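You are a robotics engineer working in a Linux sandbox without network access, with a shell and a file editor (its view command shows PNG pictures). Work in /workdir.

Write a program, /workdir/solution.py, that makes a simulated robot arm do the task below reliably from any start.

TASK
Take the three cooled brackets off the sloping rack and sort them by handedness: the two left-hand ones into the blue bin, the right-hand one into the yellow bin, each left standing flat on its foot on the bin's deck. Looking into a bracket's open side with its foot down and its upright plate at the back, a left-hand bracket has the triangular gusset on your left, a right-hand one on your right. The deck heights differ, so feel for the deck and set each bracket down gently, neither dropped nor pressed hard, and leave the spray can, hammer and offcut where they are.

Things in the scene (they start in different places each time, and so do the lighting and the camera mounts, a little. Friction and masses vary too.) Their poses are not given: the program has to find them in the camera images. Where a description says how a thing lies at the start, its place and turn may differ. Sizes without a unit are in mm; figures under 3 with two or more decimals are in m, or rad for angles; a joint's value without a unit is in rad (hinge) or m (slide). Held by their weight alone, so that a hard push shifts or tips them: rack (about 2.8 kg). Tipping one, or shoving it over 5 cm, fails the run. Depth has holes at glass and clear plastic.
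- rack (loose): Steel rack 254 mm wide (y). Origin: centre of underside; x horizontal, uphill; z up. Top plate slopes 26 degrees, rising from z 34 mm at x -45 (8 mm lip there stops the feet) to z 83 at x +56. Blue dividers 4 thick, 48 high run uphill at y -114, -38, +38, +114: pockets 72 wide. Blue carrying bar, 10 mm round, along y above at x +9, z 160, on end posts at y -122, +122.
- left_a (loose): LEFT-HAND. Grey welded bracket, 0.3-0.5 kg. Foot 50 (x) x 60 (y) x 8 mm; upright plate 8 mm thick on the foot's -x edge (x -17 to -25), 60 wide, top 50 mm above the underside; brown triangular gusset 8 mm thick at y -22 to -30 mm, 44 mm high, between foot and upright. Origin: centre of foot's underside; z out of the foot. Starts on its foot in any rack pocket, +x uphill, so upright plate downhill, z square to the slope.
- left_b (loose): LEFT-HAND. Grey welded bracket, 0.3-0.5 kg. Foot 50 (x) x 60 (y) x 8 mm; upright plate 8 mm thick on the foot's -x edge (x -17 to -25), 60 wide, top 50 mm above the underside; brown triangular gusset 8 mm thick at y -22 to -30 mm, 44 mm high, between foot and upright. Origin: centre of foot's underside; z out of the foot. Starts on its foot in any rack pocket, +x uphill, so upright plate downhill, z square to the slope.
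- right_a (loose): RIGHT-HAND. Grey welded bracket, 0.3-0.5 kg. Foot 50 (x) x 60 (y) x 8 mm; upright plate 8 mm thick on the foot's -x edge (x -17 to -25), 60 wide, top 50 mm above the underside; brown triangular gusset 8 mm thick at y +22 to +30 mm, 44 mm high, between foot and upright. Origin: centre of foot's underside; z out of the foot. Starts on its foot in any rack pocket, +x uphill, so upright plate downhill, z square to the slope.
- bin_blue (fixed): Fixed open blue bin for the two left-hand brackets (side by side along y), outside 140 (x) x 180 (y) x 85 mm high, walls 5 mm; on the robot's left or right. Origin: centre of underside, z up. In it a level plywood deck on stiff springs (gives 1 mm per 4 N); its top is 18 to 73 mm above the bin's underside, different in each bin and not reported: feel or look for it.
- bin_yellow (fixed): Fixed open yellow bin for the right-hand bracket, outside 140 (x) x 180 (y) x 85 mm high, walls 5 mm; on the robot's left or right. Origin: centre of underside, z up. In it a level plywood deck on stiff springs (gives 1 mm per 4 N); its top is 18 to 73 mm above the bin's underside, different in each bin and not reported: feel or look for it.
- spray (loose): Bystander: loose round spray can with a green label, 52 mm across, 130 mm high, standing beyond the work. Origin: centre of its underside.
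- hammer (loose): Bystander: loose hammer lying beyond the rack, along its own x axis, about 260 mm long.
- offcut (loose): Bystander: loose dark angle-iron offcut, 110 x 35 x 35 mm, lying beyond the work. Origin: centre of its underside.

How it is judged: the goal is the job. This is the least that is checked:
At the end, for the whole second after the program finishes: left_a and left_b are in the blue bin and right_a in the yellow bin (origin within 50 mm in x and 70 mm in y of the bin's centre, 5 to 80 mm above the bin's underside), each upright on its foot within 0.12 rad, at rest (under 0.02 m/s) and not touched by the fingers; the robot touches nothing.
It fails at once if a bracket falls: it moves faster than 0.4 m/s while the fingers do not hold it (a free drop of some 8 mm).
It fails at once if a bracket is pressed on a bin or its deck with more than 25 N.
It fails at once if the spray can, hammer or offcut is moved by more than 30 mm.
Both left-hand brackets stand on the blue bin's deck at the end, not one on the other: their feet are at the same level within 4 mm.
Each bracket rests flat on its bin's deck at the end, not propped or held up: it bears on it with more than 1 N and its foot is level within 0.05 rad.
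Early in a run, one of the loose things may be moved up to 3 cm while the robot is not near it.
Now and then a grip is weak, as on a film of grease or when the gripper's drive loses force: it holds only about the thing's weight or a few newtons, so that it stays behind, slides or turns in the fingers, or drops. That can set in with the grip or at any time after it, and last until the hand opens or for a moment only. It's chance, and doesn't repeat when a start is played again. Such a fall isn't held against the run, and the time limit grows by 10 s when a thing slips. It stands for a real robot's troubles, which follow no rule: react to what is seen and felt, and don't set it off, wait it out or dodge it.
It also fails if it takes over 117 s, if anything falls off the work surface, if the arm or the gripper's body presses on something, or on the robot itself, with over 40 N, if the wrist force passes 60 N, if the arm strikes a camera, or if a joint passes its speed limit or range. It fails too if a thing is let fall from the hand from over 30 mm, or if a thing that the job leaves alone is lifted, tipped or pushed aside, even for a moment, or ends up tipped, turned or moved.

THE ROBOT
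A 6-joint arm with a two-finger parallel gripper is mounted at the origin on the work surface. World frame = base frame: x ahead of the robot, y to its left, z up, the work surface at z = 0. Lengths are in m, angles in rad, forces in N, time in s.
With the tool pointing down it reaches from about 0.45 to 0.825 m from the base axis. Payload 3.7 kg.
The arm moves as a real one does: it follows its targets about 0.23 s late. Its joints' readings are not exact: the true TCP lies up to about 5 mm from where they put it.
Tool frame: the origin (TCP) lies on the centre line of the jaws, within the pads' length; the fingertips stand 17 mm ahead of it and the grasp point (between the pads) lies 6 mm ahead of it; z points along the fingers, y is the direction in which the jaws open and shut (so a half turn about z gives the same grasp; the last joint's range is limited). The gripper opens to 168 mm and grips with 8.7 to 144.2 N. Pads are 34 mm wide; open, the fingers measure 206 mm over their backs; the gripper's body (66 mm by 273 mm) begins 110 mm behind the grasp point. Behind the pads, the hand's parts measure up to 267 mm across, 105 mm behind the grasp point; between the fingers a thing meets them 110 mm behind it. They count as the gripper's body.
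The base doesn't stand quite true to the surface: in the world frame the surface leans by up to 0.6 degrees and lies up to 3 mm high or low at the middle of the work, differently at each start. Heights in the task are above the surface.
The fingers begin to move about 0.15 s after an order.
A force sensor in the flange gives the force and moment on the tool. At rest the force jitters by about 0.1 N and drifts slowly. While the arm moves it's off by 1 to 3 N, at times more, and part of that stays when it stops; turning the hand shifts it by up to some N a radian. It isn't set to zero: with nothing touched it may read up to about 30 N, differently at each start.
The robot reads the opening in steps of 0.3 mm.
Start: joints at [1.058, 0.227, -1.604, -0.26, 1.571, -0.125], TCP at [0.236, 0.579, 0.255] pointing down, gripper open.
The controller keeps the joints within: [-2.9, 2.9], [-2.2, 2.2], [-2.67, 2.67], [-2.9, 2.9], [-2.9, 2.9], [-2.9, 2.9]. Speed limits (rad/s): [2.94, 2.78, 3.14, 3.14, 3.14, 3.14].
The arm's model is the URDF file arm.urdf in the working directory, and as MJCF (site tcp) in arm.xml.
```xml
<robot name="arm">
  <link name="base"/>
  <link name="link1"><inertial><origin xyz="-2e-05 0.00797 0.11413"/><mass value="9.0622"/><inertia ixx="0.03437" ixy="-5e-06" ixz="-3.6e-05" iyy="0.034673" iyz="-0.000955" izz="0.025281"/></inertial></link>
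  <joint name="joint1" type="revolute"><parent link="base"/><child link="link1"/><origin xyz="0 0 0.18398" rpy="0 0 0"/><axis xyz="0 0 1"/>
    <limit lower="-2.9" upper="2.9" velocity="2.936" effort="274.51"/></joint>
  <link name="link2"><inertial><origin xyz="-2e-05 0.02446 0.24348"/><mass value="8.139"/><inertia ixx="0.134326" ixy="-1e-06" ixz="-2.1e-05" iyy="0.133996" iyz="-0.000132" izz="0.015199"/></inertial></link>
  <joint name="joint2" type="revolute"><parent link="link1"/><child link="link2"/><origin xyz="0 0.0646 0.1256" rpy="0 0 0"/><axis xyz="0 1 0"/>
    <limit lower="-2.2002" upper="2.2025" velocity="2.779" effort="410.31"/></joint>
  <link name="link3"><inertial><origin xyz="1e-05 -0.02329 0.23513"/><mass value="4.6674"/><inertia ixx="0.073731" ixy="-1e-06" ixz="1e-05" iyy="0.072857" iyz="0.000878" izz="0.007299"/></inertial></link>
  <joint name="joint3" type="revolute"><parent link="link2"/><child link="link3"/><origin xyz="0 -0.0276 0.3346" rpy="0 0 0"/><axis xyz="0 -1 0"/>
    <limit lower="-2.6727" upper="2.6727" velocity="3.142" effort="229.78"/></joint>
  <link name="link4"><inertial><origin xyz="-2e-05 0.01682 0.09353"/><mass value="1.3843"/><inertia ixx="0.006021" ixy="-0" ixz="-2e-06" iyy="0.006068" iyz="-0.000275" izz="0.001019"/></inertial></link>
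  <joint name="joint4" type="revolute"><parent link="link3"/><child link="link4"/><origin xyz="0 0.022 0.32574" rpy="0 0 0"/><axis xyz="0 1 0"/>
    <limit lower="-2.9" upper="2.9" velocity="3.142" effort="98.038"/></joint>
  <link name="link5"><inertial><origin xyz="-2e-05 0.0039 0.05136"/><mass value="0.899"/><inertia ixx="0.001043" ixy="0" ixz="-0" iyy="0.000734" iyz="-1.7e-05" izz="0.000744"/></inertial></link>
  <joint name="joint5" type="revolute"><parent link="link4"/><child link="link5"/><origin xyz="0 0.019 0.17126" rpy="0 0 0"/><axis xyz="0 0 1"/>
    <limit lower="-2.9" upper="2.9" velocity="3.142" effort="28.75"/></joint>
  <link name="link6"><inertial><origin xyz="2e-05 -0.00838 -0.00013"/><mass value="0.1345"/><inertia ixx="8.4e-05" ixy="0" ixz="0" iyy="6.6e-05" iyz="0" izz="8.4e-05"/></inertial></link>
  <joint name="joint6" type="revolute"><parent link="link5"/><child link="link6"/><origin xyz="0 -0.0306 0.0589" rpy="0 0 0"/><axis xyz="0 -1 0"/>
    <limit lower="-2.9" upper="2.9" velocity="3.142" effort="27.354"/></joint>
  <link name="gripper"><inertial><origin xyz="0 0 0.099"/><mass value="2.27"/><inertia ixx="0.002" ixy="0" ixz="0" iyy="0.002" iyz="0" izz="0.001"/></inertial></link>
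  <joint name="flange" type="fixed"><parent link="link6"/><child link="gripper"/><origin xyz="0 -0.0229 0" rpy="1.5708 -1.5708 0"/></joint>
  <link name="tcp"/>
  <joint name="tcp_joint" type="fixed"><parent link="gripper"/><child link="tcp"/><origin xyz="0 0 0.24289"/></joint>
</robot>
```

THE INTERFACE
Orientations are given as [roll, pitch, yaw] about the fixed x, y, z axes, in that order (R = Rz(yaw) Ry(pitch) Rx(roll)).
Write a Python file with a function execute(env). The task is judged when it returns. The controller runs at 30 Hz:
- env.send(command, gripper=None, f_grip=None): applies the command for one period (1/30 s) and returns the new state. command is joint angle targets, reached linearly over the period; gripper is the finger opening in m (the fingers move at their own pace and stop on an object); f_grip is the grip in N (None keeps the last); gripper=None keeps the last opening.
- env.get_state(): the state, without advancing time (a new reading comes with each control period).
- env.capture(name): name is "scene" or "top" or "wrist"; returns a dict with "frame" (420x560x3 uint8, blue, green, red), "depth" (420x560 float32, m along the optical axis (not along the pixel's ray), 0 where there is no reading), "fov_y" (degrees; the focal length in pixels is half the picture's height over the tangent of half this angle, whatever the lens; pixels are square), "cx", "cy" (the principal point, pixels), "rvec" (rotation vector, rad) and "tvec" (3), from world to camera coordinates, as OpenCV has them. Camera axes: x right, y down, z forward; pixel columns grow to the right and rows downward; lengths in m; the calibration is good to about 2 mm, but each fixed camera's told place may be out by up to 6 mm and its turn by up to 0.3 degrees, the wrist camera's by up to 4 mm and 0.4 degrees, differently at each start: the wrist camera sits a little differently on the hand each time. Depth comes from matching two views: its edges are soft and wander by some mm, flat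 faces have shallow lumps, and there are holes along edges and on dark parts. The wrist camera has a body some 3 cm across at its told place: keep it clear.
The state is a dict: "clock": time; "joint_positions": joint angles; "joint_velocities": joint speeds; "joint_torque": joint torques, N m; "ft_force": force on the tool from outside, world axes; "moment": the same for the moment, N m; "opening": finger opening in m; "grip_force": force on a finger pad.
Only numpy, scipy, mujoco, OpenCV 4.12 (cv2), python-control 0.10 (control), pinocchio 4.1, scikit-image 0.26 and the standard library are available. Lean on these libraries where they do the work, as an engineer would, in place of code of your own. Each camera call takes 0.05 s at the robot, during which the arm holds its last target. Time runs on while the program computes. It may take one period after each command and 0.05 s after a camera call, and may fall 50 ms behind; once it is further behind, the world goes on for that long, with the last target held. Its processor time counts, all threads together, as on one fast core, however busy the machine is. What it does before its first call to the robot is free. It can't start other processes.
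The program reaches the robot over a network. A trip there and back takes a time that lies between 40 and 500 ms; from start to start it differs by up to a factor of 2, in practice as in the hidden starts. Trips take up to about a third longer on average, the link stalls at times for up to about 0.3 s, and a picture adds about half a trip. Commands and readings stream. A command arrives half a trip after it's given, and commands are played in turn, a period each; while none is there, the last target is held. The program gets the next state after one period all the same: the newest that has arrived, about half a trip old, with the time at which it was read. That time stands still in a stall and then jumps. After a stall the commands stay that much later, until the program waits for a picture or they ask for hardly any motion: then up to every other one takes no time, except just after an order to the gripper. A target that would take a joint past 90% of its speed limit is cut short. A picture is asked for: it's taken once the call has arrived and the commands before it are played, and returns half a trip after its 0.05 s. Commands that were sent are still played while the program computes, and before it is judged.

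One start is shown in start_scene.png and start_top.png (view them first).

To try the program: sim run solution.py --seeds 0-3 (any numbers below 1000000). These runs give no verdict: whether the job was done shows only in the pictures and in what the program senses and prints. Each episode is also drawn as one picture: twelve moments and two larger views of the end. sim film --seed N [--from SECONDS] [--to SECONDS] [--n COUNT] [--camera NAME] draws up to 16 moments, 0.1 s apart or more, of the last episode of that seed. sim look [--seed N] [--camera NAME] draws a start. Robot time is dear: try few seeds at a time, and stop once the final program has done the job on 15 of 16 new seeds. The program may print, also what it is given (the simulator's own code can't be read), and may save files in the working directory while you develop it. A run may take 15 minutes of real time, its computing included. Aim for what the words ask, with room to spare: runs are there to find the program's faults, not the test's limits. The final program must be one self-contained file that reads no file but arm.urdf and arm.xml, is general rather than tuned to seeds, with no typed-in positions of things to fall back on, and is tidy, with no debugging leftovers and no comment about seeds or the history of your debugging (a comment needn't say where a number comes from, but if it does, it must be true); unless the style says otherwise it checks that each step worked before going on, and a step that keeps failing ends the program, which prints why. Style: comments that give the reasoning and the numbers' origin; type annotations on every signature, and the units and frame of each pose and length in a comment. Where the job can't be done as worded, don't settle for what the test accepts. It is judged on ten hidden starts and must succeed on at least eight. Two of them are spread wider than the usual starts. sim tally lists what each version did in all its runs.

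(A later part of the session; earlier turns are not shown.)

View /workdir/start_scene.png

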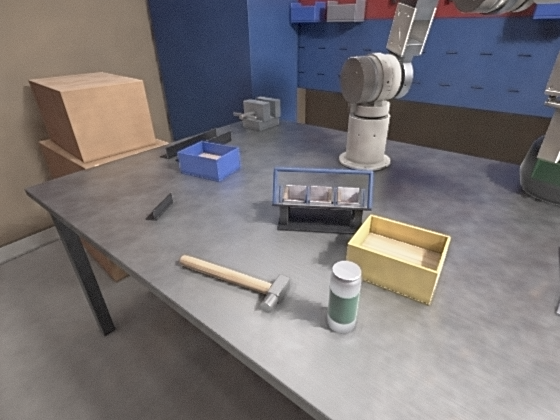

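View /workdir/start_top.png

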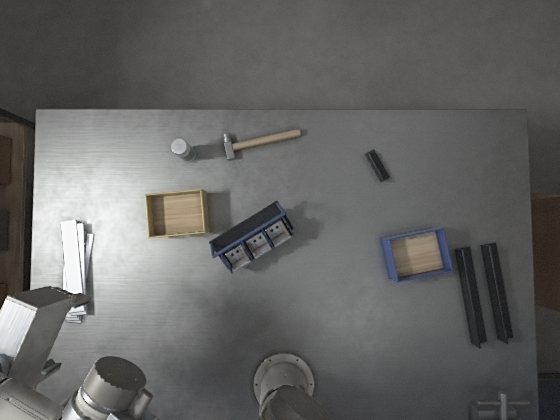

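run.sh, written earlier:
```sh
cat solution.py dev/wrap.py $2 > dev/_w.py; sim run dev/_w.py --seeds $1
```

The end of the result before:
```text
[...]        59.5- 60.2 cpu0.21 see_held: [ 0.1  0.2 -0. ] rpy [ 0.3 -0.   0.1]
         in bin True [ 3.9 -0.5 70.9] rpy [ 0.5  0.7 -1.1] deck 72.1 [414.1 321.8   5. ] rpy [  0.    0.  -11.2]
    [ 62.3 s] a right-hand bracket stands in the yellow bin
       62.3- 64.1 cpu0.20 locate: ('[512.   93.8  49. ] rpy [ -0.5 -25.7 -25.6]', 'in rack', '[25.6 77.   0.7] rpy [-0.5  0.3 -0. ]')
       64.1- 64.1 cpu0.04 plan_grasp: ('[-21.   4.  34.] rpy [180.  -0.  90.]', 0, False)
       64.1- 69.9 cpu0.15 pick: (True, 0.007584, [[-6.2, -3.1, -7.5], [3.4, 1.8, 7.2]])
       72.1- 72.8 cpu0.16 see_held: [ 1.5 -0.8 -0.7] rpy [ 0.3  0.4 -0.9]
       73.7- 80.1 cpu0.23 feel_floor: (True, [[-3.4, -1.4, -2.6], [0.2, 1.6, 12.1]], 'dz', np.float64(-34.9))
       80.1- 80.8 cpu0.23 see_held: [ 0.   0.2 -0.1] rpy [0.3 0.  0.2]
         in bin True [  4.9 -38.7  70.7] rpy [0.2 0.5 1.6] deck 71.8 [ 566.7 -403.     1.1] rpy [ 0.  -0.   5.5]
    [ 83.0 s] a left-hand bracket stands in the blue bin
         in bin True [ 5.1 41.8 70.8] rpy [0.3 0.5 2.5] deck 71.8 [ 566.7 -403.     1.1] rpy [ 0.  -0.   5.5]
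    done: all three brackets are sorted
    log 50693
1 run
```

```bash
cd /workdir; sed -i 's/^PLAN=.*/PLAN={0:{1:0.85},11411:{1:0.95},76286:{2:3.0}}/' dev/inj.py; sh dev/run.sh 1,4,6 dev/inj.py > out.txt; grep -v -e drawn -e printed -e survey out.txt | cut -c1-190
```

```text
seed 1: ran (23.59 s, 0.54 s of it while the program computed)
  peaks (forces smoothed over 0.04 s; joint_speed as a share of its limit): {'wrist_N': 8.25, 'joint_speed': 0.52}
    inject {1: 0.85}
        3.6-  5.1 cpu0.27 locate: ('[ 614.3 -131.    46.2] rpy [  0.5 -25.6  16.2]', 'in rack', '[ 24.5 -76.8   0.7] rpy [ 0.2  0.4 -0.6]')
        5.1-  5.1 cpu0.06 plan_grasp: ('[-21.  -4.  34.] rpy [180.  -0.  90.]', 0, False)
        5.1- 10.6 cpu0.13 pick: (True, 0.012008, [[-8.7, -2.9, -7.7], [2.6, 1.5, 7.3]])
    [ 10.7 s] the right-hand bracket slipped out of the fingers
       11.2- 12.4 cpu0.48 search: (False, array([ 0.5911, -0.1401,  0.1978]))
       15.4- 19.0 cpu0.70 search: (False, array([ 0.6757, -0.173 ,  0.    ]))
       19.0- 20.9 cpu0.36 search: (True, array([ 0.3902, -0.1854,  0.    ]))
       20.9- 22.1 cpu0.36 search: (True, array([ 0.3978, -0.1907,  0.0162]))
       11.2- 22.1 cpu2.15 locate: ('[ 381.1 -193.7   26.7] rpy [-179.7   44.2 -169.9]', 'in rack', '[-202.7  -64.9   89.2] rpy [-176.    18.4  174. ]')
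    stopped: no grasp of the bracket is within reach and clear of other things
    log 62185
seed 4: stopped at 127.01 s: out of time (127.01 s, 0.63 s of it while the program computed)
  peaks (forces smoothed over 0.04 s; joint_speed as a share of its limit): {'wrist_N': 20.47, 'joint_speed': 0.54}
    inject {1: 0.95}
        3.9-  5.6 cpu0.30 locate: ('[532.3  35.9  49. ] rpy [ -1.8 -26.   20.8]', 'in rack', '[ 25.  -75.6   0.6] rpy [-1.3 -0.1  1. ]')
        5.6-  5.6 cpu0.10 plan_grasp: ('[-20.7  10.   38. ] rpy [-170.    0.   90.]', 10, False)
        5.6- 11.6 cpu0.15 pick: (True, 0.011692, [[-5.7, -3.4, -7.1], [4.3, 1.5, 6.5]])
    [ 11.8 s] the left-hand bracket slipped out of the fingers
       12.3- 13.7 cpu0.53 search: (True, array([0.5078, 0.0262, 0.1978]))
       13.7- 15.4 cpu0.46 search: (True, array([ 0.3893, -0.0085,  0.0249]))
       12.3- 15.4 cpu1.00 locate: ('[407.2  -9.6  29.5] rpy [-63.1 -89.6  59.2]', 'in rack', '[-103.3  -75.5   41.7] rpy [-24.8 -63.7   0.6]')
       15.4- 15.4 cpu0.29 plan_grasp: ('[13.  4.  4.] rpy [ 90.   0. -90.]', 0, '[ 378.2 -430.    25. ] rpy [  0.  -90.  -48.7]')
    [ 22.7 s] the grip is weak (34 N); putting the bracket back
       15.4- 26.6 cpu0.30 pick: (False, 0.024016, [[-3.1, -1.7, -5.8], [7.5, 7.4, 20.2]])
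       26.6- 30.3 cpu0.30 locate: ('[409.4  -9.8  29.2] rpy [-49.5 -89.   45.3]', 'in rack', '[-102.   -76.5   40.7] rpy [-25.5 -63.1   0.9]')
       30.3- 30.3 cpu0.20 plan_grasp: ('[13.  4.  4.] rpy [ 90.   0. -90.]', 0, '[ 378.2 -430.    25. ] rpy [  0.  -90.  -48.7]')
       30.3- 38.4 cpu0.22 pick: (True, 0.007584, [[-4.2, -2.1, -6.6], [4.1, 6.7, 8.3]])
       40.1- 40.9 cpu0.14 see_held: [-1.1  3.1  2. ] rpy [-0.7  0.2 -0.7]
       42.3- 47.6 cpu0.19 feel_floor: (True, [[-0.9, -1.6, -1.7], [1.8, 1.8, 18.4]], 'dz', np.float64(-8.0))
       47.6- 48.4 cpu0.13 see_held: [ 0.  -0.1  0.2] rpy [ 0.1 -0.3  0.1]
    [ 50.1 s] laid the left-hand bracket on the table for a better grip
       50.1- 51.7 cpu0.13 locate: ('[ 378.9 -430.5   30.5] rpy [-152.1  -89.7  103.2]', 'in rack', '[-259.1 -460.   118.8] rpy [-70.  -64.    0.7]')
       51.7- 51.7 cpu0.21 plan_grasp: ('[16. 10.  4.] rpy [ 90.   0. -45.]', 0, '[ 262.3 -409.9   30. ] rpy [ 90.    0.  -59.7]')
       51.7- 57.6 cpu0.16 pick: (True, 0.007584, [[-2.6, -0.5, -9.2], [2.2, 3.6, 3.3]])
       59.1- 60.0 cpu0.14 see_held: [-1.5 -1.5  1.6] rpy [-0.6  0.5  0.4]
       61.4- 66.6 cpu0.19 feel_floor: (True, [[-0.6, -1.5, -1.2], [1.9, 4.9, 24.1]], 'dz', np.float64(-7.9))
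       66.6- 67.5 cpu0.16 see_held: [ 0.1  0.1 -0.2] rpy [-0.3 -0.3 -0.1]
    [ 69.5 s] laid the left-hand bracket on the table for a better grip
       69.5- 71.9 cpu0.18 locate: ('[ 259.6 -411.5   35.8] rpy [ 88.9  -0.  -57.5]', 'in rack', '[-351.3 -400.5  169.6] rpy [ 63.4   5.2 -79.1]')
       71.9- 71.9 cpu0.06 plan_grasp: ('[-21.   13.   39.4] rpy [180.  32.  90.]', 0, False)
       71.9- 77.5 cpu0.14 pick: (True, 0.007584, [[-4.1, -4.7, -10.4], [2.1, 4.6, 1.7]])
       79.1- 80.0 cpu0.21 see_held: [ 1.7 -1.3 -5.5] rpy [ 0.  -0.1  0.3]
       81.3- 88.1 cpu0.22 feel_floor: (True, [[-1.5, -2.8, -2.2], [1.3, 0.4, 11.7]], 'dz', np.float64(-31.0))
       88.1- 89.0 cpu0.20 see_held: [-0.5  0.4  0.1] rpy [ 0.6 -0.4 -0. ]
         in bin True [ 6.6 38.6 43.3] rpy [-0.4 -0.5 -0.3] deck 45.1 [ 608.1 -301.2    4.8] rpy [ 0.   0.  -7.3]
    [ 91.4 s] a left-hand bracket stands in the blue bin
       91.4- 93.3 cpu0.25 locate: ('[506.4 105.7  48.7] rpy [  0.6 -25.8  20.7]', 'in rack', '[24.3 -1.9  0.5] rpy [0.9 0.2 0.6]')
       93.3- 93.3 cpu0.09 plan_grasp: ('[-20.7  -4.   38. ] rpy [-170.    0.   90.]', 10, False)
       93.3- 99.1 cpu0.14 pick: (True, 0.007584, [[-5.5, -1.5, -7.9], [6.1, 3.2, 6.7]])
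      100.5-101.3 cpu0.13 see_held: [ 2.3 -0.1  0.2] rpy [-0.4 -0.  -0.8]
      102.3-109.3 cpu0.25 feel_floor: (True, [[-2.3, -0.0, -0.7], [2.1, 2.8, 13.2]], 'dz', np.float64(-31.9))
      109.3-110.2 cpu0.21 see_held: [-0.1  0.  -0. ] rpy [ 0.1 -0.  -0.8]
         in bin True [ 4.6 -0.6 68.8] rpy [0.2 0.3 0. ] deck 70.2 [449.2 369.8   4. ] rpy [ 0.  0. -0.]
    [112.6 s] a right-hand bracket stands in the yellow bin
      112.6-114.5 cpu0.26 locate: ('[478.3 180.3  48.8] rpy [ -1.8 -25.7  22.2]', 'in rack', '[23.8 77.8  0.6] rpy [-1.   0.3  1.8]')
      114.5-114.5 cpu0.09 plan_grasp: ('[-19.8   4.   41.8] rpy [-166.    0.   90.]', 14, False)
      114.5-120.3 cpu0.13 pick: (True, 0.007584, [[-4.8, -3.6, -6.6], [2.1, 1.2, 7.2]])
      122.3-123.2 cpu0.16 see_held: [2.2 1.3 0.7] rpy [ 1.2 -0.2 -1.6]
    log 11411
seed 6: ran (61.55 s, 0.57 s of it while the program computed)
  peaks (forces smoothed over 0.04 s; joint_speed as a share of its limit): {'wrist_N': 10.04, 'joint_speed': 0.54}
    inject {2: 3.0}
        4.2-  5.7 cpu0.32 locate: ('[ 597.5 -177.5   49. ] rpy [ -1.6 -25.8 -22.2]', 'in rack', '[ 25.6 -77.7   0.9] rpy [-0.9  0.2  1.5]')
        5.7-  5.7 cpu0.05 plan_grasp: ('[-21.   4.  34.] rpy [180.  -0.  90.]', 0, False)
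        5.7- 11.6 cpu0.15 pick: (True, 0.007584, [[-4.9, -2.3, -6.3], [2.7, 2.4, 5.9]])
       13.5- 14.2 cpu0.15 see_held: [1.6 0.2 0.2] rpy [ 0.8  0.2 -0.6]
       15.5- 22.2 cpu0.23 feel_floor: (True, [[-3.0, -0.7, -1.3], [1.0, 1.6, 14.5]], 'dz', np.float64(-35.3))
       22.2- 22.9 cpu0.19 see_held: [-0.2  0.4 -0.1] rpy [0.1 0.2 0.3]
         in bin True [ 5.5 39.2 22.8] rpy [-0.2  0.6  1.9] deck 23.8 [418.7 268.9   5.5] rpy [ 0.   0.  -3.9]
    [ 25.4 s] a left-hand bracket stands in the blue bin
       25.4- 27.7 cpu0.29 locate: ('[ 629.2 -104.8   48.7] rpy [  1.  -25.7 -24.3]', 'in rack', '[24.6  1.7  0.9] rpy [ 0.9  0.3 -0.2]')
       27.7- 27.7 cpu0.04 plan_grasp: ('[-21.  -4.  34.] rpy [180.  -0.  90.]', 0, False)
       27.7- 33.5 cpu0.15 pick: (True, 0.007584, [[-6.6, -4.1, -7.0], [3.1, 1.5, 6.7]])
       35.0- 35.7 cpu0.17 see_held: None
    [ 35.8 s] the right-hand bracket slipped out of the fingers
       36.2- 37.9 cpu0.41 search: (True, array([ 0.401 , -0.3892,  0.2161]))
       37.9- 39.3 cpu0.54 search: (True, array([ 0.4018, -0.3924,  0.0887]))
       36.2- 39.3 cpu0.95 locate: ('[ 407.3 -391.5   68.7] rpy [0.  0.9 4.4]', 'in rack', '[ -43.5 -350.6   56.3] rpy [13.2 23.5 31.3]')
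         in bin True [ 0.3 -3.  64.3] rpy [ 0.   0.9 -4.2] deck 64.4 [ 406.6 -388.6    4.3] rpy [ 0.  -0.   8.5]
    [ 39.3 s] a right-hand bracket stands in the yellow bin
       39.3- 41.5 cpu0.28 locate: ('[659.9 -34.7  48.6] rpy [ -1.1 -25.7 -22.5]', 'in rack', '[24.3 77.9  0.8] rpy [-0.5  0.3  1.1]')
       41.5- 41.5 cpu0.05 plan_grasp: ('[-21.   4.  34.] rpy [180.  -0.  90.]', 0, False)
       41.5- 47.3 cpu0.16 pick: (True, 0.007584, [[-4.2, -2.9, -6.5], [3.3, 1.8, 6.5]])
       48.7- 49.5 cpu0.16 see_held: [ 1.8 -0.1 -0. ] rpy [ 0.6  0.2 -1. ]
       50.7- 57.0 cpu0.24 feel_floor: (True, [[-2.1, 0.0, -1.9], [1.1, 2.5, 12.7]], 'dz', np.float64(-34.6))
       57.0- 57.6 cpu0.22 see_held: [ 0.   0.2 -0. ] rpy [-0.   0.1  0.5]
         in bin True [  6.1 -38.5  21.9] rpy [-0.1  0.6  1.7] deck 22.8 [419.5 267.    5.3] rpy [ 0.  0. -4.]
    [ 60.0 s] a left-hand bracket stands in the blue bin
         in bin True [ 4.2 41.5 22. ] rpy [-0.6  1.6  0.9] deck 22.8 [419.5 267.    5.3] rpy [ 0.  0. -4.]
    done: all three brackets are sorted
    log 76286
3 run
```

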